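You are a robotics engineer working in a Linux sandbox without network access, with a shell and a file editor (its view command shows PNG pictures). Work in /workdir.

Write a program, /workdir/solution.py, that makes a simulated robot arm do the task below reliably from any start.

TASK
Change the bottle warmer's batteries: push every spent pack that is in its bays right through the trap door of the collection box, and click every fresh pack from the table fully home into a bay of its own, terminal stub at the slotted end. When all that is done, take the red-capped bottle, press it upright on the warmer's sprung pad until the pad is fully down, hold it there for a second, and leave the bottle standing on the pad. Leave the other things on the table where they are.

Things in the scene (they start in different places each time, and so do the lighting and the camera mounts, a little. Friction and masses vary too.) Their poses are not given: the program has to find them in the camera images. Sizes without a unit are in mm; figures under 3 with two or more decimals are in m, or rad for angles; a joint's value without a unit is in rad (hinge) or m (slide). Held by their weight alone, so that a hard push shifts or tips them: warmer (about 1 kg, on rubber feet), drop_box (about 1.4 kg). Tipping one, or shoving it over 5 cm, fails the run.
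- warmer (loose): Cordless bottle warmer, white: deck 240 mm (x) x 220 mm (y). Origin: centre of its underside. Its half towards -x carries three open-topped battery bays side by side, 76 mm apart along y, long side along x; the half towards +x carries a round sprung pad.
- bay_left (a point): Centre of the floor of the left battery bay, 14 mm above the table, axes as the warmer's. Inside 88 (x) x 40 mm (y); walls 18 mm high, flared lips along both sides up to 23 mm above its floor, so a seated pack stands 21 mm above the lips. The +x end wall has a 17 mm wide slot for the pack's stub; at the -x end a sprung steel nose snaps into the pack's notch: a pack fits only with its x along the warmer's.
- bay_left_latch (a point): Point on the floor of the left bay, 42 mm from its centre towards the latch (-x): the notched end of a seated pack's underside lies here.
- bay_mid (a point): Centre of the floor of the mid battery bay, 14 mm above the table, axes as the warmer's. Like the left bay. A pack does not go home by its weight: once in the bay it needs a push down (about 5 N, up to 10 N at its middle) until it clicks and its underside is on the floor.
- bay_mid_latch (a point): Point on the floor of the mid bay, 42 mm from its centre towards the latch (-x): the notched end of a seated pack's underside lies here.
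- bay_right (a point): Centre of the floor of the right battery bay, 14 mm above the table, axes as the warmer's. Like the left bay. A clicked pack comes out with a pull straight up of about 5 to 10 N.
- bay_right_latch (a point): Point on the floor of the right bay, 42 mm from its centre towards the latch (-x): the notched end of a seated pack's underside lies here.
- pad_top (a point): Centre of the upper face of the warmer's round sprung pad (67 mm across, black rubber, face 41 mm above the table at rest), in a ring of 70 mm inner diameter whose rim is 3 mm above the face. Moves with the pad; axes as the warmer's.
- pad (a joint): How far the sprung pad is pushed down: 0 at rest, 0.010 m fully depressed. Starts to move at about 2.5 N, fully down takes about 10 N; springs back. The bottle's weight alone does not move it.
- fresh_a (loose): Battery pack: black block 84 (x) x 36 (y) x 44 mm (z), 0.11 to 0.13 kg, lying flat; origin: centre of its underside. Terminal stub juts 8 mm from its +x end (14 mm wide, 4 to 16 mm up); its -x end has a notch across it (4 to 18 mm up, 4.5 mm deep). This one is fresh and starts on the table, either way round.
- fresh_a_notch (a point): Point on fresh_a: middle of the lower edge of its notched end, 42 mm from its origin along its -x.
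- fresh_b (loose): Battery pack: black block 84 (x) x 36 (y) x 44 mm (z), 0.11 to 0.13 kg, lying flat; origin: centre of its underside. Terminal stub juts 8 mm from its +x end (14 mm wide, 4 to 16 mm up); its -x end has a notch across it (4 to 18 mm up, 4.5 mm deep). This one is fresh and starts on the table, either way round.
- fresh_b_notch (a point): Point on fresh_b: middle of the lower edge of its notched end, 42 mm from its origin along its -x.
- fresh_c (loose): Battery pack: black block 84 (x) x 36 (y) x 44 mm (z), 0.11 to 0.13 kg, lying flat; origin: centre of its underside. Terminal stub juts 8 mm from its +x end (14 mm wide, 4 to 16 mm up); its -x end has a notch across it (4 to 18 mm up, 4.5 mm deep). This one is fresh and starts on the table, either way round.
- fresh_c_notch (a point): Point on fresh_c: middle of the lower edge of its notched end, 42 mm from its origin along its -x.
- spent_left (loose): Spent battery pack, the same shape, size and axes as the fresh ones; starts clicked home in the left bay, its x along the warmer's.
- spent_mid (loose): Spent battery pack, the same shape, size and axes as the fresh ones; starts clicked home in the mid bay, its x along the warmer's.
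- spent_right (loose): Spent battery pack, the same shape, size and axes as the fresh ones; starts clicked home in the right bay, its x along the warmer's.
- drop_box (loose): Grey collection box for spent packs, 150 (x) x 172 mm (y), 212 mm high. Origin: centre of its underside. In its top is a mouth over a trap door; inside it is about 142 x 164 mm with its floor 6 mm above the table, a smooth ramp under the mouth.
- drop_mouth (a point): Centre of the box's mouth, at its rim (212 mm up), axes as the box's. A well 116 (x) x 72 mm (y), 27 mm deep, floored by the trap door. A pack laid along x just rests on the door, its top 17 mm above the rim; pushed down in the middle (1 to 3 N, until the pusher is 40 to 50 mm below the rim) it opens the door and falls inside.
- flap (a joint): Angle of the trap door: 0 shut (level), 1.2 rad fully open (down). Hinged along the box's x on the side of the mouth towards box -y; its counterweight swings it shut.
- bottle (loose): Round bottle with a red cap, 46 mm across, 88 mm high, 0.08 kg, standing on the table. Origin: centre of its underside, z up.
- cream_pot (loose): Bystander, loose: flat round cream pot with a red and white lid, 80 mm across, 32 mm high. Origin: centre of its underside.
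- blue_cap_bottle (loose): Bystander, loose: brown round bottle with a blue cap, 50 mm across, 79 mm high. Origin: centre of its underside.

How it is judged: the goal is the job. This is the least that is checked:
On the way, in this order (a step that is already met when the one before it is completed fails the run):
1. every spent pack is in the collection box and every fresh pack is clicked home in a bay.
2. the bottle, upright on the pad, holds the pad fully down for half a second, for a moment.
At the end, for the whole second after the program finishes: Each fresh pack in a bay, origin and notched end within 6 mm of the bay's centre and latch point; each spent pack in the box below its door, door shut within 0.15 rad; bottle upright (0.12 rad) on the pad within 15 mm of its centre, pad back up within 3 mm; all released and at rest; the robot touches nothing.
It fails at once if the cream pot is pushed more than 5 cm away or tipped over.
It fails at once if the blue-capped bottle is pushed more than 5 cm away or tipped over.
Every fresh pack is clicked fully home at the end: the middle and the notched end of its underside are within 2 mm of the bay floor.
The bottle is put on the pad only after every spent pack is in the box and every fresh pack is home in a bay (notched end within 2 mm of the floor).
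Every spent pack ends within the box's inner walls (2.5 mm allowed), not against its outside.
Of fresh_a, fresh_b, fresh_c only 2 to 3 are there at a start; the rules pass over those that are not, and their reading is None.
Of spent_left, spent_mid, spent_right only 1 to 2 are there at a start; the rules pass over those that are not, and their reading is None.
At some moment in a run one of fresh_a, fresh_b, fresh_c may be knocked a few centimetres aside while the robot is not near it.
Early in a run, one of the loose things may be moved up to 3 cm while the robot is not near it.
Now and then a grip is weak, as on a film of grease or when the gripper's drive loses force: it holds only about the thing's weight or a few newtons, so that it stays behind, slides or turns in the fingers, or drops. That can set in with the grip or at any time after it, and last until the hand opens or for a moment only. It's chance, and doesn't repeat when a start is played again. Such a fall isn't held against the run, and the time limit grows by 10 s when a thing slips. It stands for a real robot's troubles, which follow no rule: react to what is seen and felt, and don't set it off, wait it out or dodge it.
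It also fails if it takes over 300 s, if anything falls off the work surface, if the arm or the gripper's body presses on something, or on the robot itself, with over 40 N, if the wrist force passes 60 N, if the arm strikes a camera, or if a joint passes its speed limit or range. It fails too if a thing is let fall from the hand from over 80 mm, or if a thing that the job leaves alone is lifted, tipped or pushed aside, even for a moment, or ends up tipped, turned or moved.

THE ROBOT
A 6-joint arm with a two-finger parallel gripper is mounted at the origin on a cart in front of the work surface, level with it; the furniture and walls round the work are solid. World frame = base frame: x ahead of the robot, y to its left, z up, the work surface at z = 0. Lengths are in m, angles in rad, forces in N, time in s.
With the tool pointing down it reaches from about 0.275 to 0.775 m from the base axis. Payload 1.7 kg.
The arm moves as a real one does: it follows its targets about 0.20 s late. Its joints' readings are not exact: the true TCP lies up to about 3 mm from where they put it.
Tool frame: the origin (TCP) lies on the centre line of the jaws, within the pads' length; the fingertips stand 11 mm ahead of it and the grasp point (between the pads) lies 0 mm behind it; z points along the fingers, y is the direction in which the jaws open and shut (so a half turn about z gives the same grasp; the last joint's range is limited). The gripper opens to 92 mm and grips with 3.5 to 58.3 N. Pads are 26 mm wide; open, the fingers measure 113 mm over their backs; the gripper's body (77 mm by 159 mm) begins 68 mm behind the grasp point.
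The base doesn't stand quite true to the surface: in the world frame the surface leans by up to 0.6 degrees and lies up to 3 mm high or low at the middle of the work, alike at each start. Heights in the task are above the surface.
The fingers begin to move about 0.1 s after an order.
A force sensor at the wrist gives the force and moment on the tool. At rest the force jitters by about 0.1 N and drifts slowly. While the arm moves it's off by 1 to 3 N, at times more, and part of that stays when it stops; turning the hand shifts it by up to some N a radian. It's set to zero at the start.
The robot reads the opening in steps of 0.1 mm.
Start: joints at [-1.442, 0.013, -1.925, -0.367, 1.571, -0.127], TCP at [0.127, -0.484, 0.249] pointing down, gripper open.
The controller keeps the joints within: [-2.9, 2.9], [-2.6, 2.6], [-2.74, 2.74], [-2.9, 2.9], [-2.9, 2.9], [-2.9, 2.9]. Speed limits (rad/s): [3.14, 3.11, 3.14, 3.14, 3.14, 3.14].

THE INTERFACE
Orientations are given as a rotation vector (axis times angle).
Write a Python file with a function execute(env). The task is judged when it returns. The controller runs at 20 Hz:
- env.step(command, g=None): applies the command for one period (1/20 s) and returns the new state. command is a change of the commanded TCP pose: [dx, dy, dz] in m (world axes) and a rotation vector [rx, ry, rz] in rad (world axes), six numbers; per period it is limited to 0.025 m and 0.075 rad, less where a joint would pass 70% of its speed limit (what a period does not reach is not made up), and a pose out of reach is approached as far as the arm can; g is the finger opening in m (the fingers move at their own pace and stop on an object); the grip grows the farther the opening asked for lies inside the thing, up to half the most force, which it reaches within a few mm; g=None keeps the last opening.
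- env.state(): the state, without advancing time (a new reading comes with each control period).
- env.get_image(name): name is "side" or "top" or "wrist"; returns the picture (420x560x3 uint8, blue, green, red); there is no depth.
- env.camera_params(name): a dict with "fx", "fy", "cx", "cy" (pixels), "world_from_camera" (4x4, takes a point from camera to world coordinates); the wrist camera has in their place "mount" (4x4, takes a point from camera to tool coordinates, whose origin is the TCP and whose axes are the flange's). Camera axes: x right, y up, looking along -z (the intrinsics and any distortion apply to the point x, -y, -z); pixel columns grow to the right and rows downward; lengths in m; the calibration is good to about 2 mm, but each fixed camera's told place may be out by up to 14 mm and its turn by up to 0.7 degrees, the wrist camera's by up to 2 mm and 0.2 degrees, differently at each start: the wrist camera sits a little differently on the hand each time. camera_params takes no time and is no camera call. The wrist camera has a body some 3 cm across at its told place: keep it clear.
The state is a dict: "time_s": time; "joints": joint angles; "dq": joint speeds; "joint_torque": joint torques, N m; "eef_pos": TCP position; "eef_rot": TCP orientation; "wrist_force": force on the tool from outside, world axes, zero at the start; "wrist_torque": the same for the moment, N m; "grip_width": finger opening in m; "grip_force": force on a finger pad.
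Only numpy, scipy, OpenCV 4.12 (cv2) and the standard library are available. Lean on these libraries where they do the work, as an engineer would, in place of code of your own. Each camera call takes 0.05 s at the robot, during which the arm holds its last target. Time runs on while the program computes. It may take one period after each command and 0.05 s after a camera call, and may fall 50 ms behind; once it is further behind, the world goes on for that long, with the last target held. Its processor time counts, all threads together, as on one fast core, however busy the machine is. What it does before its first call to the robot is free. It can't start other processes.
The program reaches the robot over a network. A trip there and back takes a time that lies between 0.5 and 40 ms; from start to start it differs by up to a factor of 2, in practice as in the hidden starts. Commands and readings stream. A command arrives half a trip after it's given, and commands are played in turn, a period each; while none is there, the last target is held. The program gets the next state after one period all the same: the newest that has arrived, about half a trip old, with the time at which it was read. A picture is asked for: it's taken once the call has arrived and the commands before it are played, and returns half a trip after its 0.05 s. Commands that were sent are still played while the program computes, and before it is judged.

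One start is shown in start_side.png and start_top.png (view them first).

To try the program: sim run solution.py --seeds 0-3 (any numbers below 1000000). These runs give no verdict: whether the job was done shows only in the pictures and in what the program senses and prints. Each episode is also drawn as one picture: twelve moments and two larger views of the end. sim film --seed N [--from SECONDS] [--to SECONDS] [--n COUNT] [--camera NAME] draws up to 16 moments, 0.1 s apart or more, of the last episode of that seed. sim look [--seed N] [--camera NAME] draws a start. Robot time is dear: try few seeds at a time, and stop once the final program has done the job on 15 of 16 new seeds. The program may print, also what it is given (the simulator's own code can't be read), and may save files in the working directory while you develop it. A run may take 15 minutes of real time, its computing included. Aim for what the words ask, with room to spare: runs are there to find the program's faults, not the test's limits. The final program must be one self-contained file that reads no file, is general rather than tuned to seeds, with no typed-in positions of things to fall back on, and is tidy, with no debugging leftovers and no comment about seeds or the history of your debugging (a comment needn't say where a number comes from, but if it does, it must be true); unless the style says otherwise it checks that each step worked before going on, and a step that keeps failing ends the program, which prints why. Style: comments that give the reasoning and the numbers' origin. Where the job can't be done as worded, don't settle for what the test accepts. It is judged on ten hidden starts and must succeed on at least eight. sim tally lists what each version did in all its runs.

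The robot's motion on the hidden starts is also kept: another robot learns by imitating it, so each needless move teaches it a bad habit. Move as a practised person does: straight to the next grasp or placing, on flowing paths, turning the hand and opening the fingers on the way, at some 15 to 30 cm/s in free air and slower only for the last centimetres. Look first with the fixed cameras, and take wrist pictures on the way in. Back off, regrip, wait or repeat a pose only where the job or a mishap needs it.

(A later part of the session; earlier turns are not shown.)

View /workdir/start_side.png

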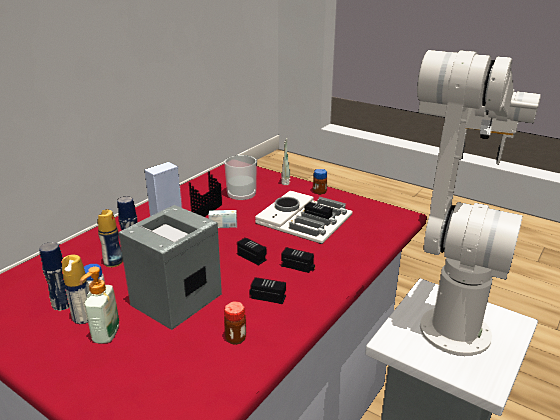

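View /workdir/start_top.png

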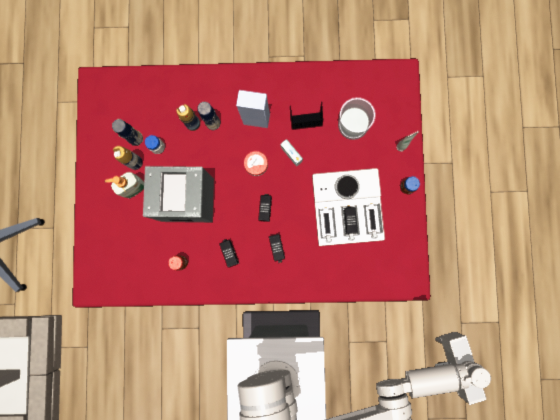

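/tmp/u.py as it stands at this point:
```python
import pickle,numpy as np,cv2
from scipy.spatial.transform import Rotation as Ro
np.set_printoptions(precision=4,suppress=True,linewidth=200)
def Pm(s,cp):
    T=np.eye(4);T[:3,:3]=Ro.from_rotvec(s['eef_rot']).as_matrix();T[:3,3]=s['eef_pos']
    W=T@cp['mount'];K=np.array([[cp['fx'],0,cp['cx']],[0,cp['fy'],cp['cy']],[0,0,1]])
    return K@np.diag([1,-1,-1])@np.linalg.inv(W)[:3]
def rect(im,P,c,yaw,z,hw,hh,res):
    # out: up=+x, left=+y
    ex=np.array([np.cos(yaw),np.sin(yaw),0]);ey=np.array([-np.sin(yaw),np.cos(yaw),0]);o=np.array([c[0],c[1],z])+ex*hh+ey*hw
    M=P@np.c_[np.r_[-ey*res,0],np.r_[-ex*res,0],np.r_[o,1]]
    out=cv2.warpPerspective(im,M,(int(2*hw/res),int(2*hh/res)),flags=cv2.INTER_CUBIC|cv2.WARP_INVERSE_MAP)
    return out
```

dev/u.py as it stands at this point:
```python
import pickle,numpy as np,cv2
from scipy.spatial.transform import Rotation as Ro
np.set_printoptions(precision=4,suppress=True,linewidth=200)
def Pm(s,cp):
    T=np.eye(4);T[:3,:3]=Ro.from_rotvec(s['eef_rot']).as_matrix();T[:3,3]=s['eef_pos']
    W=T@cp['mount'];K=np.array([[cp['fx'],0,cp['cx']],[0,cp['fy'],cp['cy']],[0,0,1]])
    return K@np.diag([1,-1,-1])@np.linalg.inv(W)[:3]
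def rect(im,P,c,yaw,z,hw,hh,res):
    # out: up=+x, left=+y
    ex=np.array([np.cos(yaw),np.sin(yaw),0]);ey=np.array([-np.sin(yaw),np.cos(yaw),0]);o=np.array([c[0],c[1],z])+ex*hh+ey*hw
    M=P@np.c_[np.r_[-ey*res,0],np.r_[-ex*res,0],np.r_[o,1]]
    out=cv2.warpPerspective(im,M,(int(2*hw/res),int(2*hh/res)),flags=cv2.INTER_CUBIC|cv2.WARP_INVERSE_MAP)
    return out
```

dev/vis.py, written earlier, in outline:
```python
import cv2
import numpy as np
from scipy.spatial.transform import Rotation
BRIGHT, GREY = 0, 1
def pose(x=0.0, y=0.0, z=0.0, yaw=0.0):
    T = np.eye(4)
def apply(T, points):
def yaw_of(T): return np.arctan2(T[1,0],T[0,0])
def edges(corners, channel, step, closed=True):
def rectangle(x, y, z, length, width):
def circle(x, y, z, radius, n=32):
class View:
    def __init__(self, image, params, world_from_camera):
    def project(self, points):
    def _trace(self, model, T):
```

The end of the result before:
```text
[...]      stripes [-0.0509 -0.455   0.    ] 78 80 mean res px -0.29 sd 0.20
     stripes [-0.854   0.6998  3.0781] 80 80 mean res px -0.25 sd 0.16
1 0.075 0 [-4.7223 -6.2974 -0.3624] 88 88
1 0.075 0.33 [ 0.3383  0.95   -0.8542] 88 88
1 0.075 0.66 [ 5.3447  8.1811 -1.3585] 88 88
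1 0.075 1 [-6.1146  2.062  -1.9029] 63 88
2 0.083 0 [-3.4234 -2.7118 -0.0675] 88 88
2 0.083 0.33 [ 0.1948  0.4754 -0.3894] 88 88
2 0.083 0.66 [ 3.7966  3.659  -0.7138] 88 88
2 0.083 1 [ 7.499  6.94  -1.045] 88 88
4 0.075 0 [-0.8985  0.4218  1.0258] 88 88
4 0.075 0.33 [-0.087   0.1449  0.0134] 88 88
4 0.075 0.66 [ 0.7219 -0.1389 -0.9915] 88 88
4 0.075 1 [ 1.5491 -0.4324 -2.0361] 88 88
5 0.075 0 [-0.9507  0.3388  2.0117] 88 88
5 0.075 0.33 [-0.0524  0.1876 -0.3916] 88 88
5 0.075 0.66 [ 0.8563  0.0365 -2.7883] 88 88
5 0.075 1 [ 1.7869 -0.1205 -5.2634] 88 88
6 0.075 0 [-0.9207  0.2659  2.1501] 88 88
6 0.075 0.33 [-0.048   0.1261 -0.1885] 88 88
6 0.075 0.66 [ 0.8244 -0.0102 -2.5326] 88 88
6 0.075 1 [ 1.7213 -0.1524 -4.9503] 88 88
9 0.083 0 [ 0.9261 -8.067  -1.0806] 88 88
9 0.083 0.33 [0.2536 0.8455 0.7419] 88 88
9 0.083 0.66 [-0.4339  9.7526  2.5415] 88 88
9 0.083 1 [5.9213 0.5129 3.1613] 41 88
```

```bash
cd /workdir/dev; cat > c2.py <<'E'
from u import *
from vis import *
from scipy.optimize import least_squares
log,pics,top,cp=pickle.load(open('../data/p1.pkl','rb'))
def T_(s):
    T=np.eye(4);T[:3,:3]=Ro.from_rotvec(s['eef_rot']).as_matrix();T[:3,3]=s['eef_pos'];return T
d=pickle.load(open('../data/f0.pkl','rb'))
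im=d['wrist'].astype(float)
for u in (2,10,130,200,400,430,550,557): print(u,im[384:392,u,2])
# box top edge straightness etc: use table edge in pic 0
im=pics[0][3].astype(float)
# stripes dims by rectification
for i,c in ((12,(.4577,.0107)),(11,(.4577,.0107)),(8,(.5,-.325))):
    t,a,b,im,n=pics[i]
    v=View(im,cp,T_(b)@cp['mount'])
    z=.002
    o=rect(im,v.P,c,0 if i>8 else -.195,.044+z+(.014 if i==8 else 0),.04,.07,.0001)
    o=(255*(o/255.)**.6).astype('u1')
    cv2.imwrite(f'/tmp/s{i}.png',o)
cv2.imwrite('/tmp/m0.png',np.hstack([cv2.imread(f'/tmp/s{i}.png') for i in (12,11,8)]))
E
python3 c2.py
```

View /tmp/m0.png

```text
2 [107. 107. 112. 107. 101.  91.  93.  92.]
10 [110. 108. 109. 109.  99. 101.  97.  89.]
130 [ 92.  90.  87.  95.  94. 102.  95.  93.]
200 [192. 195. 197. 187.  78.  93. 101. 101.]
400 [198. 195. 203. 188.  81. 100.  95.  93.]
430 [197. 212. 188.  34.  96.  96.  95. 100.]
550 [115. 113. 109.  95.  91.  95.  99.  91.]
557 [48. 50. 56. 84. 96. 98. 97. 99.]
```

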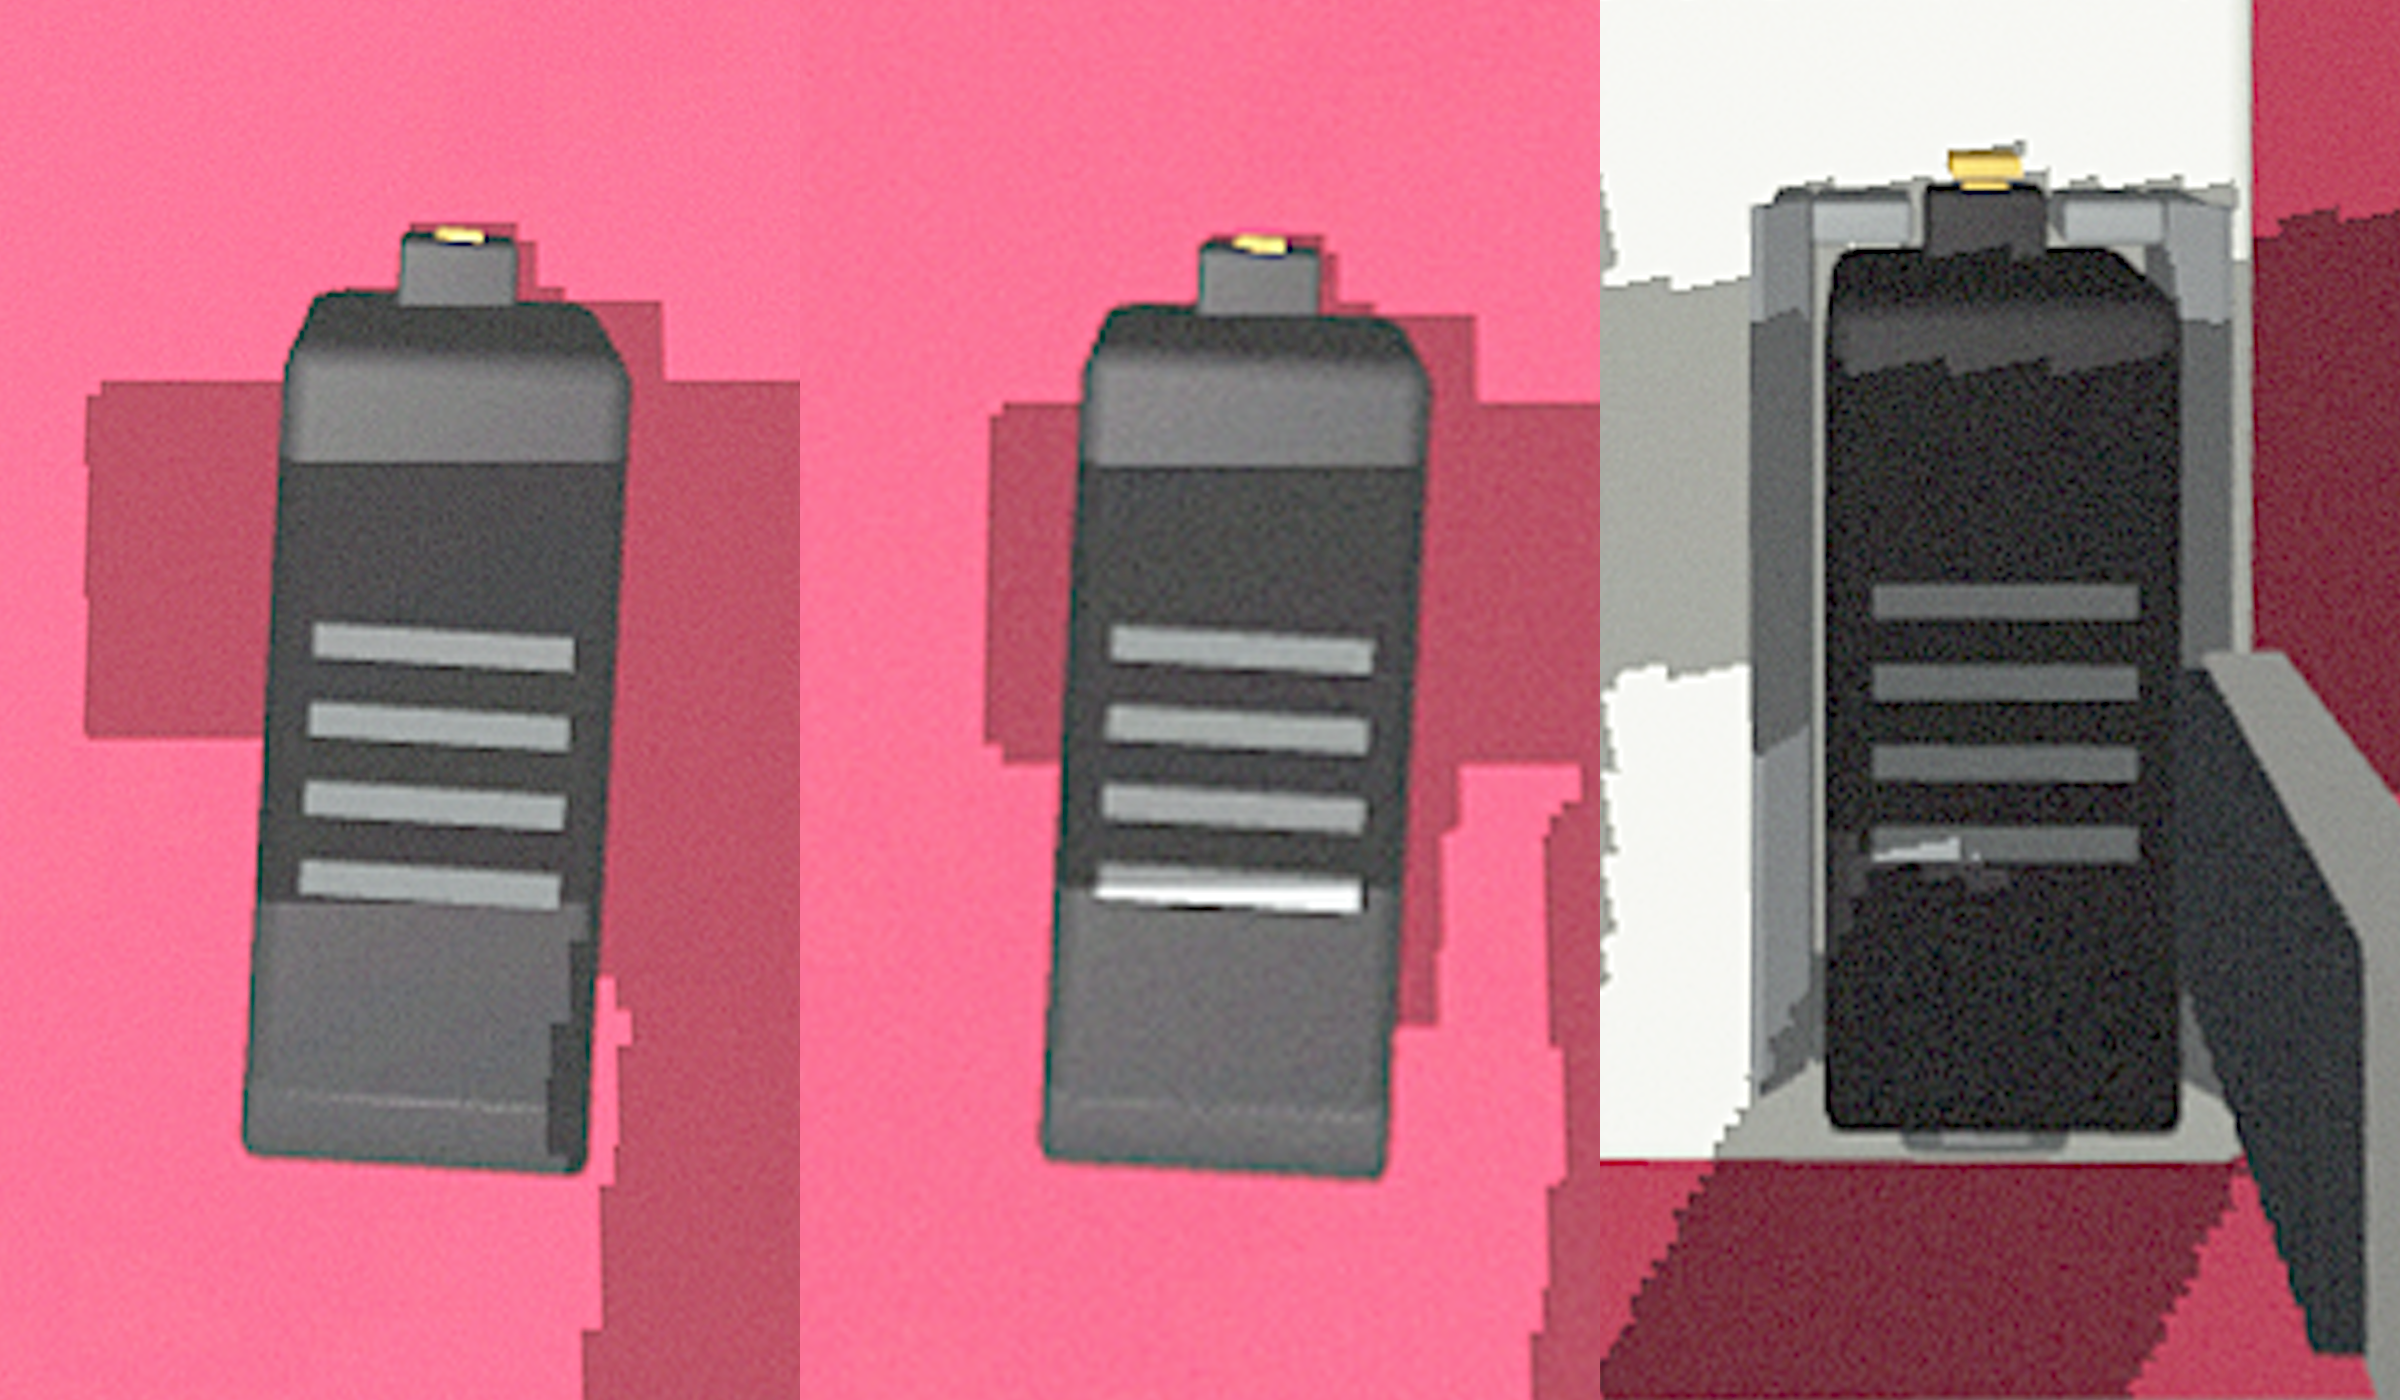

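```bash
cd /workdir/dev; cat > part1.py <<'E'
"""Change the bottle warmer's batteries, then press the bottle on its pad.

The top camera finds everything to within 2 or 3 cm. On the way in to each grasp or placing the
wrist camera fits an edge model of the thing, good to about 1 mm relative to the hand. Presses
end on the wrist force. Lengths are in m, angles in rad, forces in N.
"""
import itertools
from dataclasses import dataclass

import cv2
import numpy as np
from scipy.spatial.transform import Rotation

# ---------------------------------------------------------------- sizes from the task sheet
PACK = np.array([0.084, 0.036, 0.044])
STUB = ((0.042, 0.050), (-0.007, 0.007), (0.004, 0.016))    # its x, y and z ranges on the pack
WARMER = (0.240, 0.220)
BAY_Y = (0.076, 0.0, -0.076)
BAY_FLOOR, BAY_WALL, BAY_LIP = 0.014, 0.032, 0.037          # heights above the table
PAD_Z, PAD_RADIUS, PAD_TRAVEL = 0.041, 0.0335, 0.010
BOX = np.array([0.150, 0.172, 0.212])
MOUTH = (0.116, 0.072)
DOOR_Z = BOX[2] - 0.027
BOTTLE_WIDTH, BOTTLE_HEIGHT = 0.046, 0.088
TIP = 0.011                                                 # fingertips ahead of the TCP
REACH = (0.275, 0.775)

# ---------------------------------------------------------------- sizes measured in wrist pictures
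BAY_X, PAD_X = -0.050, 0.064                                # on the warmer
STRIP = (0.070, 0.018)                                      # black strip on each bay's floor
STRIPE = (0.0035, 0.0262)                                   # four light stripes on a pack's top
STRIPE_X = (-0.012, -0.004, 0.004, 0.012)
CAP_RADIUS = 0.021

X, Y, Z, ROLL, PITCH, YAW = range(6)


# ================================================================ geometry
def pose(x=0.0, y=0.0, z=0.0, yaw=0.0, pitch=0.0, roll=0.0):
    T = np.eye(4)
    T[:3, :3] = Rotation.from_euler('ZYX', [yaw, pitch, roll]).as_matrix()
    T[:3, 3] = x, y, z
    return T


def apply(T, points):
    return np.asarray(points) @ T[:3, :3].T + T[:3, 3]


def turned(T, angle):
    """T turned about the vertical through its own origin."""
    U = T.copy()
    U[:3, :3] = pose(yaw=angle)[:3, :3] @ T[:3, :3]
    return U


def yaw_of(T):
    return np.arctan2(T[1, 0], T[0, 0])


def wrap(angle, period=2 * np.pi):
    return (angle + period / 2) % period - period / 2


def gap(a, b):
    """Distance between two points, seen from above."""
    return float(np.hypot(a[0] - b[0], a[1] - b[1]))


def outside(T, size, points):
    """How far points lie outside the rectangular footprint of a thing at T."""
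    local = apply(np.linalg.inv(T), points)[..., :2]
    return np.linalg.norm(np.maximum(np.abs(local) - np.divide(size[:2], 2), 0), axis=-1)


def block(xs, ys, zs):
    return np.array(list(itertools.product(xs, ys, zs)))


def rectangle(x, y, z, length, width):
    return np.array([[x + i * length / 2, y + j * width / 2, z]
                     for i, j in ((1, 1), (-1, 1), (-1, -1), (1, -1))])


def circle(x, y, z, radius):
    a = np.linspace(0, 2 * np.pi, 32, endpoint=False)
    return np.c_[x + radius * np.cos(a), y + radius * np.sin(a), np.full_like(a, z)]


# ================================================================ edge models
# A model has one row per edge sample: point, direction, channel. Seen from the camera, the
# channel is higher on the left of the direction. GREY means "not red": it parts things from
# the red table top in sun and shadow alike.
BRIGHT, GREY = 0, 1


def edges(corners, channel, step, closed=True):
    corners = np.asarray(corners, float)
    rows = []
    for a, b in zip(corners, np.roll(corners, -1, 0)[:None if closed else -1]):
        length = np.linalg.norm(b - a)
        n = max(1, round(length / step))
        along = (np.arange(n)[:, None] + 0.5) / n
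        rows.append(np.hstack([a + along * (b - a), np.tile([*(b - a) / length, channel], (n, 1))]))
    return np.vstack(rows)


PACK_BODY = block((-0.042, 0.042), (-0.018, 0.018), (0.0, PACK[2]))
PACK_STUB = block(*STUB)
STRIPES = np.vstack([edges(rectangle(x, 0, PACK[2], *STRIPE), BRIGHT, 0.003) for x in STRIPE_X])
STRIPS = [edges(rectangle(BAY_X, y, BAY_FLOOR, *STRIP)[::-1], BRIGHT, 0.005) for y in BAY_Y]
# The deck's outline, at the heights of its rounded edges: 12 mm on the bays' half, 26 mm on the pad's.
DECK = np.vstack([
    edges([(0.03, -0.11, 0.026), (0.12, -0.11, 0.026), (0.12, 0.11, 0.026), (0.03, 0.11, 0.026)],
          GREY, 0.008, closed=False),
    edges([(-0.095, 0.11, 0.012), (-0.12, 0.11, 0.012), (-0.12, -0.11, 0.012), (-0.095, -0.11, 0.012)],
          GREY, 0.008, closed=False),
    edges(circle(PAD_X, 0, PAD_Z, PAD_RADIUS)[::-1], BRIGHT, 0.01)])
CAP = edges(circle(0, 0, BOTTLE_HEIGHT, CAP_RADIUS), GREY, 0.01)


def warmer_model(empty_bays):
    return np.vstack([DECK] + [STRIPS[i] for i in empty_bays])


def pack_model(view, T, step=0.004):
    """The pack's outline as this camera sees it at pose T, stub included."""
    parts = [view.outline(T, corners) for corners in (PACK_BODY, PACK_STUB)]
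    rows = []
    for (corners, _), (_, other) in zip(parts, parts[::-1]):
        samples = edges(corners, GREY, step)
        hidden = [cv2.pointPolygonTest(other, uv, True) > -0.5
                  for uv in view.project(apply(T, samples[:, :3])).tolist()]
        rows.append(samples[~np.array(hidden)])
    return np.vstack(rows)


def box_model(view, T):
    """The box's outline against the table, its lit top against its sides, and its white door."""
    corners, _ = view.outline(T, block((-0.075, 0.075), (-0.086, 0.086), (0.0, BOX[2])))
    eye = apply(np.linalg.inv(T), view.eye)
    top = edges(rectangle(0, 0, BOX[2], *BOX[:2]), BRIGHT, 0.01)
    facing = (np.cross(top[:, 3:6], (0, 0, 1)) * (eye - top[:, :3])).sum(1) > 0
    return np.vstack([edges(corners, GREY, 0.01), top[facing]])


@dataclass
class Fit:
    pose: np.ndarray
    hits: int       # samples that lie on an edge of the picture
    seen: int       # samples that are in the picture and not behind the hand

    def good(self, least, share=0.6):
        return self.hits >= max(least, share * self.seen)

    @property
    def score(self):
        return 2 * self.hits - self.seen


class View:
    """One picture and the camera pose it was taken from."""

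    def __init__(self, image, params, world_from_camera):
        K = np.array([[params['fx'], 0, params['cx']], [0, params['fy'], params['cy']], [0, 0, 1]])
        self.P = K @ np.diag([1, -1, -1]) @ np.linalg.inv(world_from_camera)[:3]
        self.eye, self.focal, self.image = world_from_camera[:3, 3], params['fx'], image
        _, green, red = cv2.split(image.astype(np.float32))
        self.planes = [green, 1 - (red - green) / (red + green + 12)]   # 12 calms the noise in black
        self.clear = np.ones(green.shape, np.uint8)

    def project(self, points):
        h = np.asarray(points) @ self.P[:, :3].T + self.P[:, 3]
        return h[..., :2] / h[..., 2:]

    def on_plane(self, pixels, z):
        pixels = np.reshape(pixels, (-1, 2))
        rays = np.linalg.solve(self.P[:, :3], np.c_[pixels, np.ones(len(pixels))].T).T
        return self.eye + rays * (z - self.eye[2]) / rays[:, 2:]

    def outline(self, T, corners):
        """The corners that make up a convex part's outline, in model order, and their pixels."""
        uv = self.project(apply(T, corners)).astype(np.float32)
        order = cv2.convexHull(uv, clockwise=True, returnPoints=False).ravel()
        return corners[order], uv[order]

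    def paint(self, mask, T, corners, value):
        cv2.fillConvexPoly(mask, np.round(self.outline(T, corners)[1]).astype(np.int32), value)

    def sample(self, plane, points):
        uv = self.project(points).astype(np.float32)[None]
        return cv2.remap(plane, uv, None, cv2.INTER_LINEAR)[0]

    def _trace(self, model, T):
        points = apply(T, model[:, :3])
        uv = self.project(points)
        along = self.project(points + 1e-3 * model[:, 3:6] @ T[:3, :3].T) - uv
        along /= np.linalg.norm(along, axis=1, keepdims=True)
        return points, uv, np.c_[along[:, 1], -along[:, 0]]

    def search(self, candidates, span, step=0.003, axes=np.eye(3)[:2]):
        """Slide each (model, pose) over a grid along two axes; return the best pose and its index."""
        blur = max(0.8, 0.5 * step * self.focal / np.linalg.norm(self.eye - candidates[0][1][:3, 3]))
        slopes = []
        for plane, full in ((cv2.log(self.planes[BRIGHT] + 10), 0.6), (self.planes[GREY], 0.3)):
            # A step of height h, blurred, has the slope h / (2.5 blur); Sobel gives 8 times that.
            smooth = cv2.GaussianBlur(plane, (0, 0), blur) * (2.5 * blur / 8 / full)
            slopes.append(cv2.merge([cv2.Sobel(smooth, -1, 1, 0) * self.clear,
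                                     cv2.Sobel(smooth, -1, 0, 1) * self.clear]))
        ticks = np.arange(-round(span / step), round(span / step) + 1) * step
        shifts = np.stack(np.meshgrid(ticks, ticks), -1).reshape(-1, 2) @ axes
        dh = (shifts @ self.P[:, :3].T).astype(np.float32)
        best = (-np.inf, None, None)
        for index, (model, T) in enumerate(candidates):
            points, _, normal = self._trace(model, T)
            h = (points @ self.P[:, :3].T + self.P[:, 3]).astype(np.float32)
            score = np.zeros(len(shifts), np.float32)
            for channel in set(model[:, 6].astype(int)):
                mine = model[:, 6] == channel
                u, v, w = (h[mine, k, None] + dh[:, k] for k in range(3))
                slope = cv2.remap(slopes[channel], u / w, v / w, cv2.INTER_NEAREST)
                n = normal[mine].astype(np.float32)
                score += np.clip(slope[..., 0] * n[:, :1] + slope[..., 1] * n[:, 1:], 0, 1).sum(0)
            if score.max() / len(model) > best[0]:
                best = (score.max() / len(model), pose(*shifts[score.argmax()]) @ T, index)
        return best[1:]

    def fit(self, model, T, free, reaches=(6, 3, 2), frame=np.eye(3)):
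        """Pull the model onto the nearest edges, looking `reach` pixels to each side of it.

        `free` lists the shifts and turns allowed, along and about the columns of `frame`.
        """
        T, lever = T.copy(), 0.05       # a turn is weighed as the shift it makes at this radius
        for reach in reaches:
            points, uv, normal = self._trace(model, T)
            s = np.arange(-reach - 1.5, reach + 1.6, 0.5)
            grid = (uv[:, None] + s[:, None] * normal[:, None]).astype(np.float32)
            seen = cv2.remap(self.clear, grid, None, cv2.INTER_NEAREST).all(1)
            bright, grey = (cv2.remap(plane, grid, None, cv2.INTER_LINEAR) for plane in self.planes)
            is_grey = model[:, 6:] == GREY
            profile = np.where(is_grey, grey, bright)
            rise = profile[:, 4:] - profile[:, :-4]
            contrast = np.where(is_grey, rise, rise / (profile[:, 4:] + profile[:, :-4] + 12))
            pick = np.argmax(np.minimum(contrast, 0.5) * (1 - 0.3 * np.abs(s[2:-2]) / reach), 1)
            found = seen & (contrast[np.arange(len(pick)), pick] > 0.12)
            between = s[1:] - 0.25
            steep = (np.maximum(np.diff(profile), 0) * (np.abs(between - s[2:-2][pick, None]) < 1.6)) ** 2
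            offset = steep @ between / (steep.sum(1) + 1e-9)

            moves = [frame[:, k] if k < 3 else np.cross(frame[:, k - 3], points - T[:3, 3]) / lever
                     for k in free]
            J = np.stack([((self.project(points + 1e-4 * m) - uv) * normal).sum(1) / 1e-4 for m in moves], 1)
            x = np.zeros(len(free))
            for scale in reach / np.arange(1, 5):       # outliers lose their weight step by step
                w = found / (1 + ((offset - J @ x) / scale) ** 2) ** 2
                # The damping leaves alone what the picture says nothing about.
                x = np.linalg.solve(J.T @ (w[:, None] * J) + 1e5 * np.eye(len(free)), J.T @ (w * offset))
            change = np.zeros(6)
            change[list(free)] = x
            T[:3, 3] += frame @ change[:3]
            T[:3, :3] = Rotation.from_rotvec(frame @ change[3:] / lever).as_matrix() @ T[:3, :3]
        return Fit(T, int((found & (np.abs(offset - J @ x) < 1.2)).sum()), int(seen.sum()))


# ================================================================ finding things from above
def blobs(view, mask, z):
    """Centre, long-side direction, length and width of each blob, as if it lay at height z."""
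    for contour in cv2.findContours(mask.astype(np.uint8), cv2.RETR_EXTERNAL, cv2.CHAIN_APPROX_NONE)[0]:
        if len(contour) >= 12:
            centre, (a, b), degrees = cv2.minAreaRect(view.on_plane(contour, z)[:, :2].astype(np.float32))
            yield np.array(centre), np.radians(degrees if a > b else degrees + 90), max(a, b), min(a, b)


def opened(mask, pixels):
    disc = cv2.getStructuringElement(cv2.MORPH_ELLIPSE, (int(pixels) | 1,) * 2)
    return cv2.morphologyEx(mask.astype(np.uint8), cv2.MORPH_OPEN, disc)


def in_reach(point):
    return REACH[0] < np.hypot(*point[:2]) < REACH[1]


def table_mask(view):
    """The table top is the largest patch of crimson; things on it are inside its convex hull."""
    crimson = (view.planes[GREY] < 0.62) & (view.image[..., 0] >= view.image[..., 1])
    contours = cv2.findContours(opened(crimson, 3), cv2.RETR_EXTERNAL, cv2.CHAIN_APPROX_SIMPLE)[0]
    mask = np.zeros(crimson.shape, np.uint8)
    return cv2.fillConvexPoly(mask, cv2.convexHull(max(contours, key=cv2.contourArea)), 1) > 0


def find_warmer_and_box(view):
    """They are the only things on the table that are over 130 mm across both ways."""
    bulky = opened(table_mask(view) & (view.planes[GREY] > 0.7), 0.13 * view.focal / view.eye[2])
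    warmers, boxes = [], []
    for centre, yaw, length, width in blobs(view, bulky, 0.02):
        white = np.median(view.sample(view.planes[BRIGHT], circle(*centre, 0.02, 0.095)))
        T, _ = view.search([(DECK, pose(*centre, 0, a)) for a in np.arange(0, 2 * np.pi, 0.1)], 0.015)
        warmers.append(view.fit(DECK, T, (X, Y, YAW), (3, 2, 2)))
        middle = view.on_plane(view.project([*centre, 0.02]), BOX[2] / 2)[0, :2]
        poses = [pose(*middle, 0, a) for a in np.arange(-np.pi / 2, np.pi / 2, 0.08)]
        T, _ = view.search([(box_model(view, T), T) for T in poses], 0.033)
        boxes.append(view.fit(box_model(view, T), T, (X, Y, YAW), (3, 2, 2)))
    return tuple(max(fits, key=lambda fit: fit.score, default=None) for fits in (warmers, boxes))


def bay_is_filled(view, warmer, bay):
    """Where a pack's top would be it is black right across; an empty bay shows its white floor."""
    ends = block(BAY_X + np.array([-0.03, -0.024, 0.024, 0.03]), BAY_Y[bay] + np.linspace(-0.013, 0.013, 9),
                 [BAY_FLOOR + PACK[2]])
    deck = np.median(view.sample(view.planes[BRIGHT], apply(warmer, circle(PAD_X, 0, 0.028, 0.05))))
    return np.percentile(view.sample(view.planes[BRIGHT], apply(warmer, ends)), 85) < 0.35 * deck


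def find_packs(view, warmer, box):
    """Poses of the black blocks on the open table, stub end as far as so few pixels tell."""
    dark = (view.planes[GREY] > 0.72) & (view.planes[BRIGHT] < 150) & (view.clear > 0)
    for centre, yaw, length, width in blobs(view, opened(dark, 5), 0.03):
        point = np.r_[centre, 0]
        if not (0.07 < length < 0.115 and 0.025 < width < 0.065 and in_reach(centre)
                and outside(warmer, WARMER, point) > 0 and outside(box, BOX, point) > 0):
            continue
        fits = []
        for T in (pose(*centre, 0, yaw), pose(*centre, 0, yaw + np.pi)):
            fit = view.fit(pack_model(view, T), T, (X, Y, YAW), (3, 2))
            stub = view.sample(view.planes[GREY], apply(fit.pose, [(0.048, 0, 0.016), (-0.048, 0, 0.016)]))
            fits.append((stub[0] - stub[1], fit))
        fit = max(fits, key=lambda pair: pair[0])[1]
        if fit.good(20):
            yield fit.pose


def find_bottle(view):
    """The cap is a disc of salmon red: yellower than the table, half the cream pot's size."""
    hue, saturation, _ = cv2.split(cv2.cvtColor(view.image, cv2.COLOR_BGR2HSV))
    salmon = ((hue < 9) | (hue > 178)) & (saturation > 60) & (saturation < 175) & (view.planes[BRIGHT] > 45)
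    fits = [view.fit(CAP, pose(*centre), (X, Y), (2, 2))
            for centre, _, length, width in blobs(view, opened(salmon, 5), BOTTLE_HEIGHT)
            if 0.028 < width and length < 0.06 and in_reach(centre)]
    return max(fits, key=lambda fit: fit.score, default=None)
E
cat > t1.py <<'E'
from part1 import *
import pickle,time
np.set_printoptions(precision=3,suppress=True,linewidth=200)
ims=[]
def draw(im,v,m,T,c,k=2):
    for p in v.project(apply(T,m[:,:3])): im[int(round(p[1]*k+k/2-.5)),int(round(p[0]*k+k/2-.5))]=c
for i in range(18):
    d=pickle.load(open(f'../data/f{i}.pkl','rb'));t=time.process_time()
    v=View(d['top'],d['top_p'],d['top_p']['world_from_camera'])
    w,b=find_warmer_and_box(v);t1=time.process_time()
    ps=list(find_packs(v,w.pose,b.pose));t2=time.process_time();bo=find_bottle(v)
    f=lambda T:np.r_[T[:2,3],yaw_of(T)]
    q=apply(w.pose,[BAY_X,.076,0]);q6=np.arctan2(q[1],q[0])-np.arcsin(.0637/np.hypot(*q[:2]))-yaw_of(w.pose)+np.pi
    print(i,'%.2f %.3f'%(t1-t,t2-t1),f(w.pose),w.hits,w.seen,f(b.pose),b.hits,b.seen,[int(bay_is_filled(v,w.pose,k)) for k in range(3)],bo.pose[:2,3],bo.hits,'q6 %.2f'%q6,'gap %.3f'%outside(b.pose,BOX,bo.pose[:3,3]),*[f(p) for p in ps])
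    im=cv2.resize(d['top'],None,fx=2,fy=2,interpolation=cv2.INTER_CUBIC)
    draw(im,v,DECK,w.pose,(255,0,0));draw(im,v,box_model(v,b.pose),b.pose,(0,255,0));draw(im,v,CAP,bo.pose,(0,255,0))
    for p in ps: cv2.circle(im,tuple((v.project(apply(p,[.07,0,.02]))*2).astype(int)),3,(0,255,255),-1)
    ims.append(im[280:600,260:830])
cv2.imwrite('/tmp/m0.png',np.vstack([np.hstack(ims[3*r:3*r+3]) for r in range(6)]))
E
OMP_NUM_THREADS=1 python3 t1.py
```

View /tmp/m0.png

```text
0 0.40 0.021 [ 0.568 -0.258 -0.199] 90 116 [0.652 0.298 0.054] 132 138 [0, 0, 1] [0.429 0.337] 32 q6 2.91 gap 0.146 [0.454 0.134 2.881] [ 0.459  0.01  -0.047]
1 0.41 0.026 [ 0.546 -0.184  0.179] 116 116 [ 0.612  0.291 -0.031] 138 138 [1, 0, 0] [0.411 0.327] 32 q6 2.59 gap 0.127 [ 0.426  0.171 -0.192] [0.441 0.007 0.049]
2 0.45 0.026 [ 0.558 -0.251 -0.166] 75 116 [ 0.648  0.294 -0.136] 136 138 [0, 1, 1] [0.436 0.339] 32 q6 2.88 gap 0.141 [ 0.451  0.154 -0.256] [ 0.458  0.007 -0.174] [ 0.602  0.028 -3.002]
3 0.40 0.021 [ 0.536 -0.275  0.036] 88 116 [ 0.613  0.262 -0.101] 137 138 [0, 0, 1] [0.41  0.312] 32 q6 2.59 gap 0.132 [ 0.437  0.132 -0.16 ] [ 0.454 -0.025  0.019]
4 0.35 0.042 [ 0.563 -0.233 -0.176] 116 116 [ 0.625  0.272 -0.112] 138 138 [0, 0, 1] [0.42  0.312] 32 q6 2.93 gap 0.134 [0.43  0.156 0.004] [0.447 0.005 3.069] [0.58  0.033 0.143]
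5 0.33 0.024 [ 0.567 -0.215 -0.093] 116 116 [ 0.613  0.268 -0.15 ] 136 138 [0, 0, 1] [0.435 0.298] 32 q6 2.87 gap 0.106 [ 0.579  0.019 -0.261]
6 0.34 0.043 [ 0.56  -0.26  -0.042] 112 116 [ 0.647  0.278 -0.048] 136 138 [1, 1, 0] [0.436 0.29 ] 32 q6 2.73 gap 0.137 [0.429 0.149 0.266] [ 0.454 -0.019 -0.01 ]
7 0.36 0.035 [ 0.57  -0.209 -0.102] 112 116 [0.625 0.296 0.103] 134 138 [0, 1, 0] [0.403 0.328] 32 q6 2.89 gap 0.142 [0.441 0.141 0.382] [ 0.463 -0.004 -0.149] [ 0.594  0.026 -3.05 ]
Traceback (most recent call last):
  File "/workdir/dev/t1.py", line 14, in <module>
    print(i,'%.2f %.3f'%(t1-t,t2-t1),f(w.pose),w.hits,w.seen,f(b.pose),b.hits,b.seen,[int(bay_is_filled(v,w.pose,k)) for k in range(3)],bo.pose[:2,3],bo.hits,'q6 %.2f'%q6,'gap %.3f'%outside(b.pose,BOX,bo.pose[:3,3]),*[f(p) for p in ps])
                                                                                                                                        ^^^^^^^
AttributeError: 'NoneType' object has no attribute 'pose'
```

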